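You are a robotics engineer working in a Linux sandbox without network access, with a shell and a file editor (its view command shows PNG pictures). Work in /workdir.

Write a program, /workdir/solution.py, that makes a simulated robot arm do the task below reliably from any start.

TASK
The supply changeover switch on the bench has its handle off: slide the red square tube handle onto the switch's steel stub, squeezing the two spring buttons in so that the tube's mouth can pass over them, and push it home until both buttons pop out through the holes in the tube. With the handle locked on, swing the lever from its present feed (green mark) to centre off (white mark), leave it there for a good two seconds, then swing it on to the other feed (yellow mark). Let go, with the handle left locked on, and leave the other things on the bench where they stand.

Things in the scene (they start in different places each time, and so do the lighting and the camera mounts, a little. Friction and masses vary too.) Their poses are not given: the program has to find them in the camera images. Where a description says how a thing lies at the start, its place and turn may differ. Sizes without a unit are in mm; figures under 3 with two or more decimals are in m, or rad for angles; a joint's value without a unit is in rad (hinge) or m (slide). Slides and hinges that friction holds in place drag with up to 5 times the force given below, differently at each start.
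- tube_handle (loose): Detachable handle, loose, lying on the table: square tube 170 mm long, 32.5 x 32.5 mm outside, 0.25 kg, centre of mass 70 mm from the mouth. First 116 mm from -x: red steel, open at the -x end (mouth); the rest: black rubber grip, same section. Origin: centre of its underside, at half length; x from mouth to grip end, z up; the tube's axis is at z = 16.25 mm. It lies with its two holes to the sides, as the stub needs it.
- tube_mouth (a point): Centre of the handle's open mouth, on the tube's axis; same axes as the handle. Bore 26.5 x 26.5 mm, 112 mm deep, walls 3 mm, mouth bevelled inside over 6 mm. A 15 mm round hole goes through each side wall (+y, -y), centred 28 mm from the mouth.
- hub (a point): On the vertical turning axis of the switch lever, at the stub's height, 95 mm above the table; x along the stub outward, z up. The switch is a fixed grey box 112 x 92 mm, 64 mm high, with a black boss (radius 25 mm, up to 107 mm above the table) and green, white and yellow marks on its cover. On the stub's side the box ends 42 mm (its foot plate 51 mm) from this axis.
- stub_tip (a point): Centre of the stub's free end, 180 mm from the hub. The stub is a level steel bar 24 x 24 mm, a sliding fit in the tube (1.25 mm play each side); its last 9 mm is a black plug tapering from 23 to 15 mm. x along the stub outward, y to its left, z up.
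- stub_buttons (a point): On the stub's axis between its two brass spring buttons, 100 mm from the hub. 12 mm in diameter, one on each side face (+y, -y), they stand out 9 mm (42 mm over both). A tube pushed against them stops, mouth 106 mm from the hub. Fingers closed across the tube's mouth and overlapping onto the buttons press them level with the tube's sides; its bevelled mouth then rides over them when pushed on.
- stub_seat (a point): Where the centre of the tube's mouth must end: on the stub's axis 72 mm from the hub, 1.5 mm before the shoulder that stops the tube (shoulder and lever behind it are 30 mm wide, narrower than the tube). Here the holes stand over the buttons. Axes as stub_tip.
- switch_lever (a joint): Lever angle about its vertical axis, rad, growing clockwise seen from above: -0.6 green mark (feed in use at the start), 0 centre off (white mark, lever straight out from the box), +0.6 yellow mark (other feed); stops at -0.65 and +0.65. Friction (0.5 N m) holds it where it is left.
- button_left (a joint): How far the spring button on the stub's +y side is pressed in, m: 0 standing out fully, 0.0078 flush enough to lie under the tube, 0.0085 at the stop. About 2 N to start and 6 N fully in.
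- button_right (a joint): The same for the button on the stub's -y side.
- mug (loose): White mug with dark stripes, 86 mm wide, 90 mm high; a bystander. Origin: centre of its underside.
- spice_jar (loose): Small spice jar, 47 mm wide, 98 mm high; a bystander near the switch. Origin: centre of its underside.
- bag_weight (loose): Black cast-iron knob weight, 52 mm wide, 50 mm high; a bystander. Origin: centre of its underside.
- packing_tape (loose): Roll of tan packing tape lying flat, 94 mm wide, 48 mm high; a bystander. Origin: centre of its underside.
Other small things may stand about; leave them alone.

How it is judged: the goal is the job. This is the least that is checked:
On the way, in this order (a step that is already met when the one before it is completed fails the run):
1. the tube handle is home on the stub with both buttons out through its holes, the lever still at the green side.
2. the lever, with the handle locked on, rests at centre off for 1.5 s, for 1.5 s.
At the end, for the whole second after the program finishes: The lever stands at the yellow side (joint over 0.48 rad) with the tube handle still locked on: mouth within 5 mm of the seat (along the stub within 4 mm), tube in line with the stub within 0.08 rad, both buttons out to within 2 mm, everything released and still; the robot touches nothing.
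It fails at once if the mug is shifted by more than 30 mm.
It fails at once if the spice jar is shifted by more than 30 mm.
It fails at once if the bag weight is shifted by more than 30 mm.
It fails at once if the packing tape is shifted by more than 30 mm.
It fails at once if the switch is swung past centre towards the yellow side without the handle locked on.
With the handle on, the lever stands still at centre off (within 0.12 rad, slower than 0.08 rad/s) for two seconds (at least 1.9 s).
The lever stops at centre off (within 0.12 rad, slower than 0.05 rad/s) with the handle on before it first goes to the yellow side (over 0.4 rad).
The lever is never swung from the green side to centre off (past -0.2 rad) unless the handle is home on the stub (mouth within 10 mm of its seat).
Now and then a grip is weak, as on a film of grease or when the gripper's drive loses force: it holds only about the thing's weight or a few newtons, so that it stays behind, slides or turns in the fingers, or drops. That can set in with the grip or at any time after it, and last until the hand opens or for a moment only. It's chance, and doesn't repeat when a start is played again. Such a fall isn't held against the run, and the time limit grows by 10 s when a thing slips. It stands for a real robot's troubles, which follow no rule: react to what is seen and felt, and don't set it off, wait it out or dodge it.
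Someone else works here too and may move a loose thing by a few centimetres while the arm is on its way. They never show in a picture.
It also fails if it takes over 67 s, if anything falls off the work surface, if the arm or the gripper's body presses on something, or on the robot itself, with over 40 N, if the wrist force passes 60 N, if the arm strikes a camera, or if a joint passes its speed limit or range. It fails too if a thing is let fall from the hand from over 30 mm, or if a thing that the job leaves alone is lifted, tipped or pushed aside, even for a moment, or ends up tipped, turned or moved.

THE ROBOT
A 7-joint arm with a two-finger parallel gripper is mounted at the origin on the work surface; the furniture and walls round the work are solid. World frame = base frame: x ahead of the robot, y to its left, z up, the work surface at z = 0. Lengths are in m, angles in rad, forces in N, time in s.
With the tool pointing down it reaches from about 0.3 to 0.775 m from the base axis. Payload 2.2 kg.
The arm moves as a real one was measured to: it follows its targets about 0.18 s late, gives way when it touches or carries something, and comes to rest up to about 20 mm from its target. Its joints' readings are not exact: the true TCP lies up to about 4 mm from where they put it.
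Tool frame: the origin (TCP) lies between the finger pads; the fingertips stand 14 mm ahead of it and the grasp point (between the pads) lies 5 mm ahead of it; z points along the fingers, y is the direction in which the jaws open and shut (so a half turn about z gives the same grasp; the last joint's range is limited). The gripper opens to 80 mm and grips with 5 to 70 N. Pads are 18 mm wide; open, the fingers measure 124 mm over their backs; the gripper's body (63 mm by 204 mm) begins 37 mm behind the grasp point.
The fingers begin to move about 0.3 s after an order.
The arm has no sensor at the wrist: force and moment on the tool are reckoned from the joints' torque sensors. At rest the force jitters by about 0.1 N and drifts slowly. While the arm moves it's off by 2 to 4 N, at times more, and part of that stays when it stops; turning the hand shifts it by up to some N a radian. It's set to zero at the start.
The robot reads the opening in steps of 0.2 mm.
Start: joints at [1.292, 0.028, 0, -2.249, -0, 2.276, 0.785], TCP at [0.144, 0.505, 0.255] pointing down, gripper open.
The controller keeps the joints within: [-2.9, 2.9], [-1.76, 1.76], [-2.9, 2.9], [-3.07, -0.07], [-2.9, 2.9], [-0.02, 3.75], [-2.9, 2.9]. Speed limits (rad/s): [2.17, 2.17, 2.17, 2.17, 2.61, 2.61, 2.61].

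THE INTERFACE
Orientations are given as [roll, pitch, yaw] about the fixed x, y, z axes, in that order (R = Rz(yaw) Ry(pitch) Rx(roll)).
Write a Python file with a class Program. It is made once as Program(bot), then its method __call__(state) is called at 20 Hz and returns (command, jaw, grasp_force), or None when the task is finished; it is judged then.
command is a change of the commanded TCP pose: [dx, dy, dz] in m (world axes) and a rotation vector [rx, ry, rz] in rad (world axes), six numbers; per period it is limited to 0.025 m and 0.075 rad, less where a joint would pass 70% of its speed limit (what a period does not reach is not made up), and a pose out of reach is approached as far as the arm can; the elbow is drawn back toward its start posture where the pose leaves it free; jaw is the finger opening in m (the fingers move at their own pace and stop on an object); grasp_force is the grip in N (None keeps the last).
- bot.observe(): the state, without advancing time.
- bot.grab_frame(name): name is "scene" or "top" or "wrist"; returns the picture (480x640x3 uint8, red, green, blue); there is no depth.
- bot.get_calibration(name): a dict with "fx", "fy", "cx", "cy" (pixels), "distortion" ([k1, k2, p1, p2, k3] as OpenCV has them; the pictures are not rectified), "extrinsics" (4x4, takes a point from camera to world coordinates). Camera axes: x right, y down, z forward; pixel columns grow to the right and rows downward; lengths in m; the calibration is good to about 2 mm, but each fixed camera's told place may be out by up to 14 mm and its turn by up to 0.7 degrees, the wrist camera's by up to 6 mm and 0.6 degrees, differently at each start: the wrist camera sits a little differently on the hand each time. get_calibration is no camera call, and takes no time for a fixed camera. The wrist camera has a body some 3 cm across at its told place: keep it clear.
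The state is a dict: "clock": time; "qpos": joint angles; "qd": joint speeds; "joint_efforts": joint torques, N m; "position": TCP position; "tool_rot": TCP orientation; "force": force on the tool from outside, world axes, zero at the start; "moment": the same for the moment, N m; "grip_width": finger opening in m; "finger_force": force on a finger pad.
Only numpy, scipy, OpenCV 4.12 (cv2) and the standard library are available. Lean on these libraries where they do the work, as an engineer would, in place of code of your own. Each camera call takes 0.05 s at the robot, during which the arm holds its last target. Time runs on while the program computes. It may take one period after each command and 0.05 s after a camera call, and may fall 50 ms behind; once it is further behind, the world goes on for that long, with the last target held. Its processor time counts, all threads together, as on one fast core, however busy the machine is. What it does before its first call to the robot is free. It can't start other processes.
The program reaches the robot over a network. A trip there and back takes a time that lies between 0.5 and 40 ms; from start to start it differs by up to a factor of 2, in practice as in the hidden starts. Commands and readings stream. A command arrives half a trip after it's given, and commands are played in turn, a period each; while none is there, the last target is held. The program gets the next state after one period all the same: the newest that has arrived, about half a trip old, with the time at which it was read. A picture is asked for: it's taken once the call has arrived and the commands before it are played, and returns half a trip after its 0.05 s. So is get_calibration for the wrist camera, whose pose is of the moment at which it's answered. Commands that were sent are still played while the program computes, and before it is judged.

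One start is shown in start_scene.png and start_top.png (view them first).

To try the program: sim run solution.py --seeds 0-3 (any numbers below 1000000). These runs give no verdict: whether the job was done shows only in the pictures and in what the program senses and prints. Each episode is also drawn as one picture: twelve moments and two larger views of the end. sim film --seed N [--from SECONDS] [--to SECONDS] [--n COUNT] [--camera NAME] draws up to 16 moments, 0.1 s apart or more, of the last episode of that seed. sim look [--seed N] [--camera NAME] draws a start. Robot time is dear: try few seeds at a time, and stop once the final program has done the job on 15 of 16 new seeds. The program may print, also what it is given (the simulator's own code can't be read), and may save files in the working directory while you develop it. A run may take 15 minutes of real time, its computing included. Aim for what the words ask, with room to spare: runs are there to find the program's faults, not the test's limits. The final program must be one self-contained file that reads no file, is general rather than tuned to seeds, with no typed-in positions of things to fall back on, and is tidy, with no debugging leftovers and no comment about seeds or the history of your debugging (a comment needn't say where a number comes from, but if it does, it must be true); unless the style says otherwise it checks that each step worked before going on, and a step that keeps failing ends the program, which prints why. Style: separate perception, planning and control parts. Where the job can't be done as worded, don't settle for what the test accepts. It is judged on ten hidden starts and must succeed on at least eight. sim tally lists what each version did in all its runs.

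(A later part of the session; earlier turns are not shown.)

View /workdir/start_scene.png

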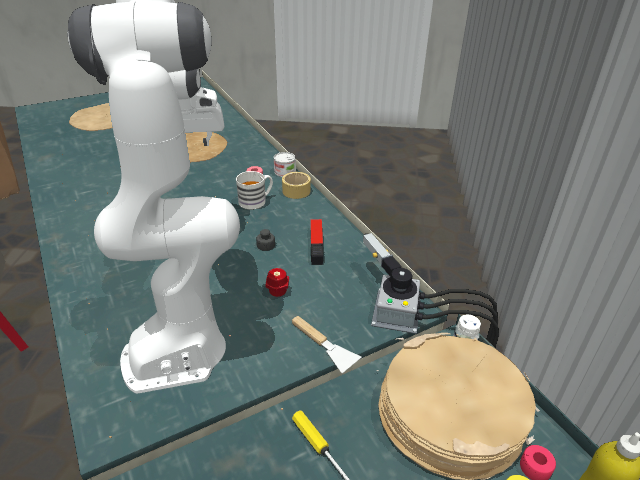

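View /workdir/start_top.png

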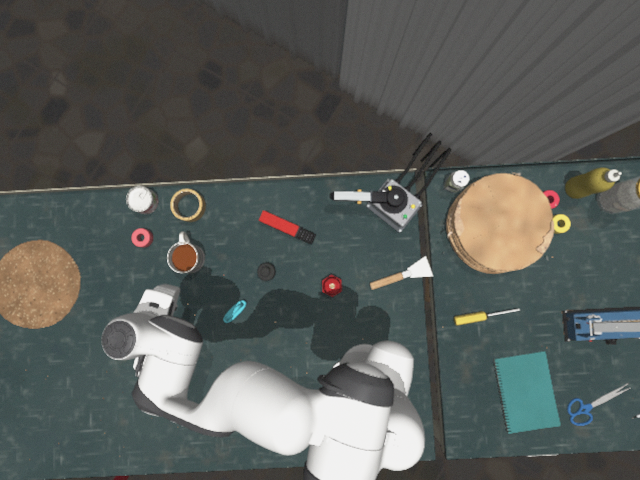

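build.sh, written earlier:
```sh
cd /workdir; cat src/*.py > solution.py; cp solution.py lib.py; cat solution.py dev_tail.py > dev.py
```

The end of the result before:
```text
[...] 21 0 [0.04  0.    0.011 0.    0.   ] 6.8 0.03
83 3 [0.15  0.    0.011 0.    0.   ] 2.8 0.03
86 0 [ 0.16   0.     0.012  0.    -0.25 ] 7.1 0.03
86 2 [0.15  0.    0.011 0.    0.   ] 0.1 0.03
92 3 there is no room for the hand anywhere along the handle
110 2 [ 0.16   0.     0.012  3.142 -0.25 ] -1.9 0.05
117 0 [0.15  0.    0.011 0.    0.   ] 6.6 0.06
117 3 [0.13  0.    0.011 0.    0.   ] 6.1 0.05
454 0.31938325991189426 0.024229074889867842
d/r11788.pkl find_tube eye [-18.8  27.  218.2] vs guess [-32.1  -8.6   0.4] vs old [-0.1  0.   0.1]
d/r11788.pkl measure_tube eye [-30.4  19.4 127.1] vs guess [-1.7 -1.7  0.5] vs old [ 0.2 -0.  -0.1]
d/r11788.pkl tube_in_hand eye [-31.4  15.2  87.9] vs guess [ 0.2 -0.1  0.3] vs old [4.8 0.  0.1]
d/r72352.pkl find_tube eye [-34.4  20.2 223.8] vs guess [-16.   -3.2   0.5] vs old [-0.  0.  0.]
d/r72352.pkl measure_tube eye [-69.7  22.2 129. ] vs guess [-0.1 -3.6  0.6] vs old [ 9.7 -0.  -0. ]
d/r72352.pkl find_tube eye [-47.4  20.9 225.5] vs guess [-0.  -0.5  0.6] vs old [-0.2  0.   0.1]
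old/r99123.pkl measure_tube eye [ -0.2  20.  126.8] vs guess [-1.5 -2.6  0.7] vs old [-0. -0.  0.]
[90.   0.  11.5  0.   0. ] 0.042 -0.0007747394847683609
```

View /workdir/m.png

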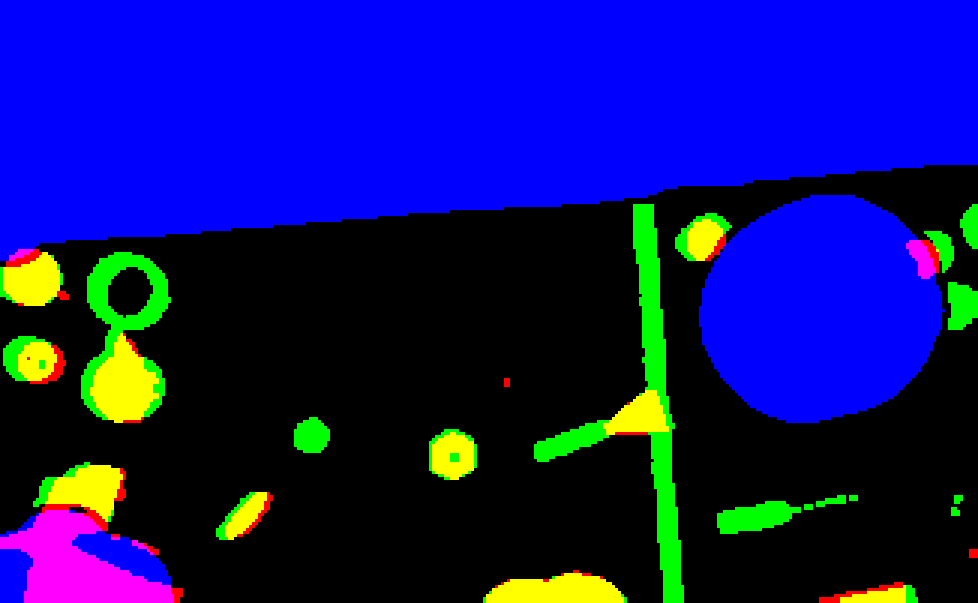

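```bash
cd /workdir && sh build.sh; awk 'length>120' solution.py; python3 -m pyflakes solution.py; wc -l solution.py; cat solution.py | sed -n 1,620p
```

```bash
cd /workdir && for s in 1004 1006 1007; do sim run dev.py --seeds $s > o$s.txt 2>&1 & done; wait; tail -n 30 o1004.txt o1006.txt o1007.txt
```

```text
        stop is the time taken to slow down.  Returns False if the force on the hand changed by more than max_force on the way.
1268 solution.py
"""Fit the tube handle onto the changeover switch, then throw it green -> off -> yellow.

Parts: geometry, perception, planning, control, and the task that ties them together.

A pose is the array (x, y, z, yaw, pitch).  Every frame has z up when its pitch is zero:
  hand    origin at the TCP, x toward the wrist camera, y along the jaws
  tube    origin at the centre of the mouth, x toward the rubber grip
  switch  origin at the hub, x along the stub outward
"""
from collections import deque, namedtuple

import cv2
import numpy as np
from scipy.ndimage import map_coordinates
from scipy.optimize import least_squares
from scipy.spatial.transform import Rotation

cv2.setNumThreads(1)

# =============================================================================== geometry

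X, Y, Z, YAW, PITCH = range(5)

TUBE_LENGTH, TUBE_RED, TUBE_HALF, TUBE_BALANCE, TUBE_HOLES = 0.170, 0.116, 0.01625, 0.070, 0.028
TUBE_BORE, TUBE_BEVEL = 0.01325, 0.006      # half the bore's width; the bevel's depth
STUB_HEIGHT, STUB_HALF = 0.095, 0.012
# Distances from the hub along the stub.
R_TIP, R_STEEL_END, R_BLOCKED, R_BUTTONS, R_SEAT, R_SHOULDER = 0.180, 0.171, 0.106, 0.100, 0.072, 0.0705
R_MIDDLE = 0.110
BUTTON_REACH = 0.021
LEVER_THROW = 0.6               # from one mark to the next, clockwise seen from above
JAW_OPEN = 0.080
GRASP_POINT = 0.005             # how far the middle of the pads lies below the TCP
HAND_TO_TOOL = np.diag([1.0, -1.0, -1.0])


class Failure(Exception):
    """A step cannot be completed; the message says why."""


def pose(x=0.0, y=0.0, z=0.0, yaw=0.0, pitch=0.0):
    return np.array([x, y, z, yaw, pitch], float)


def wrap(angle):
    return (angle + np.pi) % (2 * np.pi) - np.pi


def matrix(p):
    """The 4x4 transform of a pose."""
    cy, sy, cp, sp = np.cos(p[YAW]), np.sin(p[YAW]), np.cos(p[PITCH]), np.sin(p[PITCH])
    return np.array([[cy * cp, -sy, cy * sp, p[X]],
                     [sy * cp, cy, sy * sp, p[Y]],
                     [-sp, 0.0, cp, p[Z]],
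                     [0.0, 0.0, 0.0, 1.0]])


def pose_of(t):
    """The pose of a 4x4 transform, leaving out its roll."""
    return pose(*t[:3, 3], np.arctan2(t[1, 0], t[0, 0]), -np.arcsin(t[2, 0]))


def compose(frame, local):
    return pose_of(matrix(frame) @ matrix(local))


def inverse(p):
    return pose_of(np.linalg.inv(matrix(p)))


def relative(frame, p):
    return pose_of(np.linalg.solve(matrix(frame), matrix(p)))


def transform(t, points):
    return points @ t[:3, :3].T + t[:3, 3]


def at_height(p, z):
    return pose(p[X], p[Y], z, p[YAW], p[PITCH])


# ============================================================================= perception

class View:
    """An undistorted picture, cut to its upper rows if need be, with the pose of the camera that took it."""

    def __init__(self, image, calibration, camera, rows=None):
        c = calibration
        self.k = np.array([[c["fx"], 0, c["cx"]], [0, c["fy"], c["cy"]], [0, 0, 1]])
        self.rgb = cv2.undistort(image, self.k, np.asarray(c["distortion"], float))[:rows].astype(np.float32)
        self.camera = np.array(camera, float)

    def projection(self):
        return self.k @ np.linalg.inv(self.camera)[:3]

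    def project(self, points):
        m = self.projection()
        h = points @ m[:, :3].T + m[:, 3]
        return h[:, :2] / h[:, 2:]

    def plan_view(self, layer, grid, z, outside=0.0):
        """Resample a layer of the picture onto a grid in the level plane at height z."""
        to_world = np.array([[grid.step, 0, grid.x0], [0, grid.step, grid.y0], [0, 0, z], [0, 0, 1]])
        return cv2.warpPerspective(layer, self.projection() @ to_world, (grid.nx, grid.ny),
                                   flags=cv2.INTER_LINEAR | cv2.WARP_INVERSE_MAP, borderValue=outside)

    def redness(self):
        """About 1 on lit red paint, somewhat less in shade, 0 or less on grey things and the bench."""
        r, g, b = cv2.split(self.rgb)
        return (r - np.maximum(g, b)) / np.sqrt(r + 20) / 10

    def whiteness(self):
        return self.rgb.min(axis=2) / 255

    def bench_likeness(self):
        """About 1 on the blue-green bench top, lit or shaded, 0 or less on grey and warm things."""
        r, g, b = cv2.split(cv2.GaussianBlur(self.rgb, (0, 0), 0.8))
        tint = ((g + b) / 2 - r) / ((r + g + b) / 3 + 5)
        sample = tint[::4, ::4]
        bench = np.median(np.append(sample[sample > 0.06], 0.15))
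        return 1 + (tint - bench) / min(bench, 0.22)


class Grid(namedtuple("Grid", "x0 y0 step nx ny")):
    """Square cells in a level plane: columns along x, rows along y."""

    @classmethod
    def around(cls, x, y, half_x, half_y, step):
        return cls(x - half_x, y - half_y, step, int(2 * half_x / step) + 1, int(2 * half_y / step) + 1)

    def cells(self, points):
        return (points[..., :2] - [self.x0, self.y0]) / self.step

    def draw(self, frame, x0, x1, y0, y1):
        """How far each cell is covered by a rectangle given in a frame."""
        corners = np.array([[x0, y0, 0], [x1, y0, 0], [x1, y1, 0], [x0, y1, 0]], float)
        polygon = self.cells(transform(matrix(frame), corners)) * 4 + 1.5
        fine = np.zeros((self.ny * 4, self.nx * 4), np.uint8)
        cv2.fillConvexPoly(fine, np.round(polygon * 16).astype(np.int32), 255, shift=4)
        return cv2.resize(fine, (self.nx, self.ny), interpolation=cv2.INTER_AREA).astype(np.float32) / 255


# Both cover the work surface in front of the arm, as far as it reaches.
SEARCH_GRID = Grid.around(0.45, 0.05, 0.40, 0.65, 0.005)
OBSTACLE_GRID = Grid.around(0.45, 0.05, 0.40, 0.65, 0.004)
ALL_YAWS = np.radians(np.arange(-180, 180, 5))


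def match_template(layers, template, grid, yaws):
    """Best place and heading of a template of weighted rectangles (layer, weight, x0, x1, y0, y1)."""
    radius = max(np.hypot(max(abs(x0), abs(x1)), max(abs(y0), abs(y1))) for _, _, x0, x1, y0, y1 in template)
    half = int(radius / grid.step) + 1
    stencil = Grid(-half * grid.step, -half * grid.step, grid.step, 2 * half + 1, 2 * half + 1)
    kernels = np.zeros((len(layers), stencil.ny, stencil.nx), np.float32)
    for layer, weight, *rectangle in template:
        cover = stencil.draw(pose(), *rectangle)
        kernels[layer] += weight * cover / cover.sum()
    best_score, best = -np.inf, None
    for yaw in yaws:
        turn = cv2.getRotationMatrix2D((half, half), -np.degrees(yaw), 1)
        scores = sum(cv2.filter2D(layer, -1, cv2.warpAffine(kernel, turn, kernel.shape),
                                  borderType=cv2.BORDER_CONSTANT) for layer, kernel in zip(layers, kernels))
        _, score, _, (col, row) = cv2.minMaxLoc(scores)
        if score > best_score:
            best_score, best = score, pose(grid.x0 + col * grid.step, grid.y0 + row * grid.step, 0, yaw)
    return best, best_score


Edge = namedtuple("Edge", "points along outward")   # the layer's value falls in the outward direction


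def line(start, end, outward, count):
    start, end = np.array(start, float), np.array(end, float)
    along = (end - start) / np.linalg.norm(end - start)
    return Edge(np.linspace(start, end, count), np.tile(along, (count, 1)), np.tile(outward, (count, 1)))


def circle(centre, radius, count):
    angle = np.linspace(0, 2 * np.pi, count, endpoint=False)
    outward = np.c_[np.cos(angle), np.sin(angle), np.zeros(count)]
    return Edge(centre + radius * outward, np.cross([0, 0, 1], outward), outward)


def bar_outline(x0, x1, half, eye, count):
    """The two long edges that bound a square bar along x, as seen from the point eye."""
    edges = []
    for side in (1, -1):
        z = -half if side * eye[Y] > half else half
        edges.append(line((x0, side * half, z), (x1, side * half, z), (0, side, 0), count))
    return edges


def seek_steps(layer, pixels, normals, reach, contrast):
    """The sharpest fall of the layer along each normal: its offset in pixels, and whether there is one."""
    offsets = np.arange(-reach - 2, reach + 3)
    track = (pixels[:, None] + offsets[None, :, None] * normals[:, None]).astype(np.float32)
    profile = cv2.remap(layer, track[..., 0], track[..., 1], cv2.INTER_LINEAR, borderMode=cv2.BORDER_REPLICATE)
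    fall = profile[:, :-2] - profile[:, 2:]
    peak = fall[:, 1:-1].argmax(axis=1) + 1
    before, top, after = (np.maximum(fall[np.arange(len(peak)), peak + i], 0) for i in (-1, 0, 1))
    return offsets[peak + 1] + (after - before) / (before + top + after + 1e-6), top > contrast


def fit_edges(view, layer, model, guess, spread, reaches, contrast):
    """Refine a pose so that the model's edges lie on steps in the layer.

    model(eye) gives the edges seen from a point in the model's frame; spread is the prior
    uncertainty of each pose element; reaches are the search distances, in pixels, of successive
    rounds.  Returns the pose and, for each edge, the share of its points in view that were matched.
    """
    fitted, spread = guess.copy(), np.asarray(spread)
    for reach in reaches:
        t = matrix(fitted)
        edges = model(transform(np.linalg.inv(t), view.camera[:3, 3]))
        points, along, outward = (np.vstack(part) for part in zip(*edges))
        pixels = view.project(transform(t, points))
        tangents = view.project(transform(t, points + 1e-3 * along)) - pixels
        normals = tangents[:, ::-1] * [1, -1] / np.linalg.norm(tangents, axis=1, keepdims=True)
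        leaving = view.project(transform(t, points + 1e-3 * outward)) - pixels
        normals *= np.sign(np.sum(normals * leaving, axis=1, keepdims=True))
        offsets, found = seek_steps(layer, pixels, normals, reach, contrast)
        in_view = np.all((pixels > 2) & (pixels < np.array(layer.shape[::-1]) - 3), axis=1)
        found &= in_view
        targets = pixels + offsets[:, None] * normals
        scale = max(reach / 6, 0.6)

        def errors(p):
            return np.sum((view.project(transform(matrix(p), points)) - targets) * normals, axis=1)

        def residuals(u):
            e = errors(guess + u * spread)[found] / scale
            return np.r_[np.sign(e) * scale * np.sqrt(np.log1p(e * e)), 0.5 * u]

        solution = least_squares(residuals, (fitted - guess) / spread, method="lm", max_nfev=120, ftol=1e-4)
        fitted = guess + solution.x * spread
    matched = found & (np.abs(errors(fitted)) < 1.5)
    ends = np.cumsum([len(edge.points) for edge in edges])[:-1]
    return fitted, np.array([hits.sum() / max(seen.sum(), 4)
                             for hits, seen in zip(np.split(matched, ends), np.split(in_view, ends))])


def camera_offset(view, opening):
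    """How far the wrist camera sits from its told place, from a view posed in the hand frame.

    It is measured on the seams between the white fingers and their dark tips.
    """
    def seams(_eye):
        edges = []
        for side in (1, -1):
            front, ledge = side * (opening / 2 + 0.00895), side * (opening / 2 + 0.0077)
            edges.append(line((0.0094, front, -0.008), (0.0094, front, 0.003), (0, -side, 0), 14))
            edges.append(line((0.0078, ledge, 0.005), (-0.0062, ledge, 0.005), (0, -side, 0), 14))
        return edges

    # A glint can make a tip look light grey; the higher power sets white apart from that.
    for power in (1, 3):
        fitted, matched = fit_edges(view, view.whiteness() ** power, seams, pose(),
                                    (0.004, 0.004, 0.004, 1e-5, 1e-5), (28, 12, 4, 3), 0.12)
        if np.sort(matched)[1] > 0.6:
            return -fitted[:3]
    return None


def spot_switch(view, grid, yaws):
    """Rough pose of the switch: a light bar with free flanks that ends in a dark lever on a box."""
    white = view.whiteness()
    light = np.clip(white / np.median(white) - 1, -0.5, 1)
    bench = np.clip(view.bench_likeness() * 2, 0, 1)
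    layers = [view.plan_view(layer, grid, STUB_HEIGHT + STUB_HALF) for layer in (light, bench)]
    template = [(0, 1.0, R_SHOULDER, R_STEEL_END, -STUB_HALF, STUB_HALF),
                (0, -0.4, 0.115, 0.185, 0.015, 0.030), (0, -0.4, 0.115, 0.185, -0.030, -0.015),
                (0, -0.6, 0.010, 0.066, -0.014, 0.014), (0, -0.2, 0.173, 0.190, -0.012, 0.012),
                (1, -0.4, -0.035, 0.035, -0.035, 0.035), (1, 0.2, 0.115, 0.185, 0.018, 0.032),
                (1, 0.2, 0.115, 0.185, -0.032, -0.018)]
    # The template turns about the middle of the stub, where a wrong heading matters least.
    centred = [(layer, weight, x0 - R_MIDDLE, x1 - R_MIDDLE, y0, y1) for layer, weight, x0, x1, y0, y1 in template]
    found, score = match_template(layers, centred, grid, yaws)
    return compose(found, pose(-R_MIDDLE, 0, STUB_HEIGHT)) if score > 0.65 else None


def spot_switch_near(view, guess, radius):
    """The same, more finely, within radius of an earlier guess."""
    middle = compose(guess, pose(R_MIDDLE))
    grid = Grid.around(middle[X], middle[Y], radius + 0.15, radius + 0.15, 0.002)
    found = spot_switch(view, grid, guess[YAW] + np.radians(np.arange(-4.5, 4.6, 1.5)))
    if found is None:
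        raise Failure("the switch is not where it was first seen")
    return found


def measure_switch(view, guess):
    """Fine pose of the switch from a view straight above the stub."""
    def outline(eye):
        edges = bar_outline(0.112, 0.167, STUB_HALF, eye, 24) + bar_outline(0.076, 0.088, STUB_HALF, eye, 6)
        edges.append(line((R_STEEL_END, -0.009, STUB_HALF), (R_STEEL_END, 0.009, STUB_HALF), (1, 0, 0), 12))
        sight = np.array([eye[Z], 0, R_BUTTONS - eye[X]]) / np.hypot(eye[Z], R_BUTTONS - eye[X])
        for across in (sight, -sight):
            for side in (1, -1):
                x, _, z = np.array([R_BUTTONS, 0, 0]) + 0.006 * across
                edges.append(line((x, side * 0.015, z), (x, side * 0.018, z), across, 4))
        return edges

    fitted, matched = fit_edges(view, view.rgb[..., 0] / 255, outline, guess, (0.005, 0.005, 0.0005, 0.05, 1e-5),
                                (12, 6, 3), 0.05)
    return fitted if min(matched[:2].min(), matched[4]) > 0.6 else None


def spot_tube(view, grid, axis_height, yaws):
    """Rough pose of a level tube: a red bar that runs on in a black one."""
    red = np.clip((view.redness() - 0.25) / 0.3, 0, 1)
    bench = np.clip(view.bench_likeness() * 2, 0, 1)
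    black = (1 - bench) * (1 - red) * np.clip((130 - view.rgb.max(axis=2)) / 30, 0, 1)
    z = axis_height + 0.8 * TUBE_HALF
    layers = [view.plan_view(red, grid, z, 0.3), view.plan_view(black, grid, z, 0.3)]
    h, end = TUBE_HALF, TUBE_RED / 2
    template = [(0, 1.0, -end, end, -h, h),
                (0, -0.3, -end, end, h + 0.004, h + 0.016), (0, -0.3, -end, end, -h - 0.016, -h - 0.004),
                (0, -0.1, -end - 0.015, -end, -h, h), (0, -0.2, end, end + 0.015, -h, h),
                (1, 0.5, end, TUBE_LENGTH - end, -h, h), (1, -0.1, -end - 0.030, -end, -h, h)]
    found, score = match_template(layers, template, grid, yaws)
    return compose(found, pose(-end, 0, axis_height)) if score > 0.7 else None


def measure_tube(view, guess, spread, reaches, least=0.25):
    """Fine pose of the tube from the outline of its red part, or None if that is not near the guess.

    least is the share of each long side that must show.
    """
    def outline(eye):
        h = TUBE_HALF
        if eye[X] > -0.22 * eye[Z]:
            mouth = line((0, -0.8 * h, h), (0, 0.8 * h, h), (-1, 0, 0), 12)
        else:       # looking into the mouth, the red ends where the floor of the bore meets the bare bevel
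            mouth = line((TUBE_BEVEL, -0.5 * h, -TUBE_BORE), (TUBE_BEVEL, 0.5 * h, -TUBE_BORE), (-1, 0, 0), 8)
        rubber = line((TUBE_RED, -0.8 * h, h), (TUBE_RED, 0.8 * h, h), (1, 0, 0), 12)
        return bar_outline(0.003, TUBE_RED - 0.003, h, eye, 45) + [mouth, rubber]

    fitted, matched = fit_edges(view, view.redness(), outline, guess, spread, reaches, 0.12)
    return fitted if matched[:2].mean() > 0.45 and matched[:2].min() > least and matched[2:].max() > 0.55 else None


def find_tube(view, near, radius, yaws):
    """Pose of a level tube that lies within radius of the pose near, and at its height."""
    middle = compose(near, pose(TUBE_RED / 2))
    half = radius + 0.115
    guess = spot_tube(view, Grid.around(middle[X], middle[Y], half, half, 0.004), near[Z], yaws)
    if guess is None:
        return None
    return measure_tube(view, guess, (0.005, 0.005, 0.0002, 0.05, 1e-5), (24, 10, 4, 3))


def find_tube_on_stub(view, near, yaws):
    """Pose of a tube at about the stub's height, where it may sag within its play."""
    middle = compose(near, pose(TUBE_RED / 2))
    guess = spot_tube(view, Grid.around(middle[X], middle[Y], 0.18, 0.18, 0.004), near[Z], yaws)
    if guess is None:
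        return None
    found = measure_tube(view, guess, (0.005, 0.005, 0.0004, 0.05, 0.008), (24, 10, 4, 3), least=0.6)
    return found if found is not None and abs(found[Z] - near[Z]) < 0.010 else None


def tube_in_hand(view, expected):
    """Pose of the held tube from a view posed in the hand frame, or None if it has turned far or is gone."""
    for slid in (0.0, 0.02, -0.02, 0.04, -0.04, 0.06):
        found = measure_tube(view, compose(expected, pose(slid)), (0.010, 0.001, 0.003, 0.005, 0.05),
                             (60, 30, 10, 4, 3), least=0.7)
        if found is not None:
            return found
    return None


def hole_on_top(view, tube):
    """Whether the tube has rolled over, so that a hole shows in its upper wall."""
    rim = circle(np.array([TUBE_HOLES, 0, TUBE_HALF]), 0.0075, 24)
    inner, outer = (map_coordinates(view.rgb[..., 0], view.project(transform(
        matrix(tube), rim.points + shift * rim.outward)).T[::-1], order=1) for shift in (-0.002, 0.002))
    return np.mean(inner < 0.8 * outer) > 0.7


def button_reach(view, tube):
    """How far brass shows from the tube's axis on either side of its holes."""
    r, g, b = cv2.split(view.rgb)
    brass = ((g - b > 0.15 * g) & (g > 0.5 * r) & (r > 0.88 * g) & (r > 80)).astype(np.float32)
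    along, across = np.meshgrid(np.linspace(-0.003, 0.003, 7), np.arange(0.016, 0.026, 0.00025))
    reaches = []
    for side in (1, -1):
        points = np.c_[TUBE_HOLES + along.ravel(), side * across.ravel(), np.zeros(along.size)]
        pixels = view.project(transform(matrix(tube), points))
        rows = map_coordinates(brass, pixels.T[::-1], order=1).reshape(along.shape).mean(axis=1) > 0.5
        reaches.append(across[rows, 0].max() if rows.sum() >= 3 else 0.0)
    return np.array(reaches)


def obstacle_masks(view, grid, tube, switch):
    """Cells off the bench, cells taken by things other than tube and switch, and those that may be tall.

    Dark and tan things (weight, tape) count as low, all others as tall.
    """
    likeness = view.bench_likeness()
    foreign = ((likeness < 0.15) | (likeness > 2.6)).astype(np.uint8)
    r, g, b = cv2.split(view.rgb + 1)
    dark = view.rgb.max(axis=2) < 105
    low = (dark | ((r - b) / r > 0.12)) & ((r - g) / r < 0.27)
    tall = cv2.morphologyEx((foreign & ~low).astype(np.uint8), cv2.MORPH_OPEN, np.ones((2, 2)))
    tall = cv2.morphologyEx(tall, cv2.MORPH_CLOSE, np.ones((3, 3)))
    cores = cv2.morphologyEx(tall, cv2.MORPH_OPEN, np.ones((5, 5)))     # slivers along bright edges have none
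    tall &= cv2.dilate(cores, np.ones((25, 25)))
    foreign = cv2.morphologyEx(foreign, cv2.MORPH_OPEN, np.ones((3, 3)))

    def cover(frame, z, x0, x1, half):
        corners = np.array([[x, y, dz] for x in (x0, x1) for y in (-half, half) for dz in z])
        hull = cv2.convexHull(np.round(view.project(transform(matrix(frame), corners))).astype(np.int32))
        for mask in (foreign, tall):
            cv2.fillConvexPoly(mask, hull, 0)

    cover(tube, (-TUBE_HALF, TUBE_HALF), -0.010, TUBE_LENGTH + 0.010, TUBE_HALF + 0.009)
    cover(switch, (-STUB_HALF, STUB_HALF), 0, R_TIP + 0.010, BUTTON_REACH + 0.008)
    cover(compose(switch, pose(yaw=-LEVER_THROW)), (-STUB_HEIGHT, -0.030), -0.070, 0.058, 0.066)
    def cells(mask, z):
        return cv2.morphologyEx((view.plan_view(mask.astype(np.float32), grid, z, 1.0) > 0.5).astype(np.uint8),
                                cv2.MORPH_OPEN, np.ones((2, 2)))

    taken, across = cells(foreign, 0.025), 2 * int(0.075 / grid.step) + 1
    beyond = cv2.morphologyEx(taken, cv2.MORPH_OPEN, cv2.getStructuringElement(cv2.MORPH_ELLIPSE, (across, across)))
    return beyond > 0, taken > cv2.dilate(beyond, np.ones((5, 5))), cells(tall, 0.060) > 0


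class Cameras:
    """Takes pictures and poses them in the frame of the joint readings."""

    def __init__(self, bot, arm):
        self.bot, self.arm = bot, arm
        self.lens = bot.get_calibration("wrist")
        arm.sense(bot.observe())
        self.mount = np.linalg.solve(arm.frame, self.lens["extrinsics"])
        self.rows = None

    def calibrate(self):
        """Correct the wrist camera's mount on the open fingers; returns whether they were made out."""
        view = self.in_hand()
        offset = camera_offset(view, min(self.arm.width, JAW_OPEN))
        if offset is not None:
            self.mount[:3, 3] += offset
            # The gripper's body hides the picture from here down.
            self.rows = int(view.project(np.array([[0.022, 0.0, 0.035]]) - offset)[0, 1]) - 8
        return offset is not None

    def _grab(self, name):
        image = self.bot.grab_frame(name)
        self.arm.sense(self.bot.observe())
        return image

    def top(self):
        calibration = self.bot.get_calibration("top")
        return View(self._grab("top"), calibration, calibration["extrinsics"])

    def in_hand(self):
        return View(self._grab("wrist"), self.lens, self.mount, self.rows)

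    def wrist(self):
        yield from self.arm.come_to_rest()
        before = self.arm.frame
        image = self._grab("wrist")
        return View(image, self.lens, (before + self.arm.frame) / 2 @ self.mount, self.rows)

    def can_measure(self, tube):
        """Whether the wrist camera sees an end and a fair length of the red part of a tube at this pose in the hand."""
        ridge = transform(np.linalg.solve(self.mount, matrix(tube)),
                          np.linspace((0, 0, TUBE_HALF), (TUBE_RED, 0, TUBE_HALF), 24))
        row = self.lens["cy"] + self.lens["fy"] * ridge[:, Y] / ridge[:, Z]
        in_view = (ridge[:, Z] > 0) & (row > 15) & (row < min(self.rows, 2 * self.lens["cy"]) - 15)
        return in_view.sum() >= 6 and (in_view[0] or in_view[-1])

    def over(self, frame, along, height):
        """Hand pose at a height that puts the wrist camera straight above a point on a frame's x axis."""
        return at_height(compose(frame, pose(along - self.mount[X, 3], -self.mount[Y, 3])), height)


# =============================================================================== planning

RIM, LOW_THINGS, TALL_THINGS = 0.032, 0.050, 0.100      # heights of the kinds of obstacle
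AMPLE = 0.020                               # clearance beyond this earns nothing
WRIST_RANGE = 2.72
WRIST_AT_ZERO_YAW = 0.785
GRIP_RISE = 0.0115                          # TCP above the tube's axis when it is taken from the bench
JAW_BENCH = 0.060                           # opening among the things on the bench
FITTING_GRIPS = (0.030, 0.090)              # where along the tube it can be held, seen and fitted

Grasp = namedtuple("Grasp", "cost grip jaw")        # grip is the hand's pose in the tube frame


def wrist_angle(hand):
    """Angle of the last joint for a hand pose, the elbow being upright."""
    return wrap(WRIST_AT_ZERO_YAW + np.arctan2(hand[Y], hand[X]) - hand[YAW])


def unwind(hand):
    """The same pose, its yaw on the turn that the last joint can reach."""
    result = hand.copy()
    result[YAW] = WRIST_AT_ZERO_YAW + np.arctan2(hand[Y], hand[X]) - wrist_angle(hand)
    return result


def reachable(hand):
    return 0.30 < np.hypot(hand[X], hand[Y]) < 0.76 and abs(wrist_angle(hand)) < WRIST_RANGE


def lattice(xs, ys, zs):
    return np.array(np.meshgrid(xs, ys, zs), float).reshape(3, -1).T


# The gripper's body (underside and flanks) and the wrist camera, in the hand frame.
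BODY_POINTS = np.vstack([
    lattice(np.linspace(-0.0315, 0.0315, 5), np.linspace(-0.102, 0.102, 15), (0.032,)),
    lattice((-0.0315, 0.0315), np.linspace(-0.102, 0.102, 15), (0.052, 0.072, 0.092, 0.112)),
    lattice(np.linspace(0.045, 0.102, 5), np.linspace(-0.036, 0.020, 5), (0.058,)),
    lattice((0.102,), np.linspace(-0.036, 0.020, 5), (0.078, 0.098))])


def hand_points(jaw):
    """Points on the fingers, the gripper's body and the wrist camera, in the hand frame."""
    fingers = [lattice((-0.010, 0.010), (side * jaw / 2, side * (jaw / 2 + back)), (z,))
               for side in (1, -1) for z, back in ((-0.014, 0.014), (0.004, 0.017), (0.016, 0.022))]
    return np.vstack(fingers + [BODY_POINTS])


TUBE_POINTS = lattice(np.linspace(0, TUBE_LENGTH, 13), (-TUBE_HALF, TUBE_HALF), (-TUBE_HALF, TUBE_HALF))


def fit_for_fitting(grip, slack=0.001):
    """Whether the tube can be put onto the stub from this grip."""
    return (abs(grip[YAW]) < 0.5 and abs(grip[PITCH]) < 0.2
            and FITTING_GRIPS[0] - slack < grip[X] < FITTING_GRIPS[1] + slack)


def grasp_options():
    """Every grasp whose gripper body and camera stay off the tube and the bench, cheapest first."""
    options = []
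    for along in np.r_[0.005, np.arange(0.010, 0.161, 0.010), 0.165]:
        for yaw in (0.0, np.pi):
            for pitch in (0.0, -0.25, 0.25, -0.5, 0.5):
                grip = pose(along, 0, GRIP_RISE + 0.002 * abs(pitch), yaw, pitch)
                x, _, z = transform(matrix(grip), BODY_POINTS).T
                if np.all(z > np.where((x > -0.015) & (x < TUBE_LENGTH + 0.015), TUBE_HALF + 0.006, 0.0)):
                    cost = (0.1 * abs(along - TUBE_BALANCE) + 0.012 * abs(pitch) + 0.007 * (not fit_for_fitting(grip))
                            + 0.006 * (abs(along - TUBE_LENGTH / 2) > 0.078))
                    options += [Grasp(cost + extra, grip, jaw)
                                for jaw, extra in ((JAW_BENCH, 0.0), (0.048, 0.0015), (0.042, 0.004))]
    return sorted(options, key=lambda option: option.cost)


GRASP_OPTIONS = grasp_options()


class Planner:
    """Chooses grasps and routes among upright prisms that stand for the things on the bench."""

    def __init__(self, grid, beyond, low, tall, switch):
        self.grid = grid
        box = compose(switch, pose(yaw=-LEVER_THROW))
        stub = (grid.draw(switch, 0, R_TIP, -STUB_HALF, STUB_HALF)
                + grid.draw(switch, R_BUTTONS - 0.006, R_BUTTONS + 0.006, -BUTTON_REACH, BUTTON_REACH))
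        prisms = [(beyond, -1, RIM), (low, -1, LOW_THINGS), (tall, -1, TALL_THINGS),
                  (grid.draw(box, -0.060, 0.048, -0.060, 0.060) > 0.5, -1, 0.068),
                  (grid.draw(switch, -0.025, R_SHOULDER, -0.020, 0.020) > 0.5, -1, 0.111),
                  (stub > 0.5, STUB_HEIGHT - STUB_HALF, STUB_HEIGHT + STUB_HALF)]
        self.prisms = [(self._signed_distance(mask), bottom, top) for mask, bottom, top in prisms]

    def _signed_distance(self, mask):
        outside, inside = (cv2.distanceTransform(m.astype(np.uint8), cv2.DIST_L2, 5) for m in (~mask, mask))
        return np.where(mask, 0.5 - inside, outside - 0.5) * self.grid.step

    def clearance(self, poses, points, overhead=True):
        """Least clearance of points carried through poses; with overhead, all above them counts too.

        Heights are known better than places, so a gap in height counts double.
        """
        world = np.vstack([transform(matrix(p), points) for p in poses])
        cells, z = self.grid.cells(world).T[::-1], world[:, Z]
        least = AMPLE
        for distance, bottom, top in self.prisms:
            gap = z - top if overhead else np.maximum(z - top, bottom - z)
            least = min(least, np.maximum(map_coordinates(distance, cells, order=1, mode="nearest"), 2 * gap).min())
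        return least

    def grasp(self, tube):
        """Best grasp of the tube on the bench: clear of things, near its balance, fit for fitting if possible."""
        shapes = {jaw: hand_points(jaw) for jaw in {option.jaw for option in GRASP_OPTIONS}}
        best, best_merit = None, -np.inf
        for option in GRASP_OPTIONS:
            if AMPLE - option.cost <= best_merit:
                break
            hand = compose(tube, option.grip)
            if not reachable(hand):
                continue
            clearance = self.clearance([hand], shapes[option.jaw])
            merit = clearance - option.cost - 2 * max(0.008 - clearance, 0)
            if clearance > -0.002 and merit > best_merit:
                best, best_merit = option, merit
        if best is None:
            raise Failure("there is no room for the hand anywhere along the handle")
        return best

    def _route_clearance(self, waypoints, held):
        poses = []
        for a, b in zip(waypoints, waypoints[1:]):
            steps = int(max(np.linalg.norm(b[:3] - a[:3]), 0.12 * abs(b[YAW] - a[YAW])) / 0.012) + 2
            poses.extend(np.linspace(a, b, steps))
        return min(self.clearance(poses, hand_points(2 * TUBE_HALF)),
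                   self.clearance(poses, transform(matrix(held), TUBE_POINTS), overhead=False))

    def way_out(self, hand, held):
        """Pose from which the tube can go straight up: hand itself, or slid out from under the stub."""
        slides = [(0.0, 0.0)] + [(length, heading) for length in (0.02, 0.04, 0.07, 0.10)
                                 for heading in np.radians(np.arange(0, 360, 30))]
        at_start = self._route_clearance([hand, hand], held)
        best, best_merit = hand, -np.inf
        for length, heading in slides:
            if min(at_start, 0.012) - 0.02 * length <= best_merit:
```

```text
==> o1004.txt <==
seed 1004: ran (61.05 s, 1.62 s of it while the program computed)
  peaks (forces smoothed over 0.04 s; joint_speed as a share of its limit): {'wrist_N': 11.41, 'joint_speed': 0.57}; upsets: ['tube_handle was moved 32 mm at 4.0 s']
  printed:
     14.8 s  laying the handle down to take a better hold of it
     26.3 s  the fingers have no good hold of the handle
     27.9 s  the handle has been moved
     43.3 s  the grip on the mouth gave way
     48.2 s  mouth 72.8 mm from the hub, lever at -0.61 rad, brass out to 21.0 and 21.8 mm
     55.5 s  rested at centre off (-0.00 rad)
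     59.5 s  mouth 73.1 mm from the hub, lever at +0.59 rad, brass out to 20.5 and 22.3 mm
     59.5 s  done: lever at the yellow mark, handle locked on
    key 33602 mount [ 83.4 -15.2  73.2] bench_z -0.6 shift [ 9. 13.  0.]
seed 1004 drawn, picture: /workdir/pics/film_49_1004.png
1 run

==> o1006.txt <==
seed 1006: ran (35.09 s, 1.09 s of it while the program computed)
  peaks (forces smoothed over 0.04 s; joint_speed as a share of its limit): {'wrist_N': 10.81, 'joint_speed': 0.39}; upsets: ['tube_handle was moved 27 mm at 5.0 s']
  printed:
     22.2 s  mouth 72.0 mm from the hub, lever at -0.61 rad, brass out to 21.0 and 21.5 mm
     29.5 s  rested at centre off (-0.00 rad)
     33.6 s  mouth 73.5 mm from the hub, lever at +0.59 rad, brass out to 20.5 and 22.3 mm
     33.6 s  done: lever at the yellow mark, handle locked on
    key 82590 mount [ 78.3 -17.8  83.2] bench_z -0.9 shift [ 4. -3.  0.]
seed 1006 drawn, picture: /workdir/pics/film_47_1006.png
1 run

==> o1007.txt <==
seed 1007: ran (55.75 s, 1.66 s of it while the program computed)
  peaks (forces smoothed over 0.04 s; joint_speed as a share of its limit): {'wrist_N': 10.91, 'joint_speed': 0.59}; upsets: ['tube_handle was moved 19 mm at 1.8 s']
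  printed:
     14.7 s  laying the handle down to take a better hold of it
     42.9 s  mouth 72.2 mm from the hub, lever at -0.61 rad, brass out to 21.5 and 21.3 mm
     50.2 s  rested at centre off (-0.00 rad)
     54.2 s  mouth 74.0 mm from the hub, lever at +0.58 rad, brass out to 20.5 and 22.0 mm
     54.2 s  done: lever at the yellow mark, handle locked on
    key 72288 mount [ 77.2 -17.6  79.7] bench_z -0.8 shift [9. 5. 0.]
seed 1007 drawn, picture: /workdir/pics/film_48_1007.png
1 run
```

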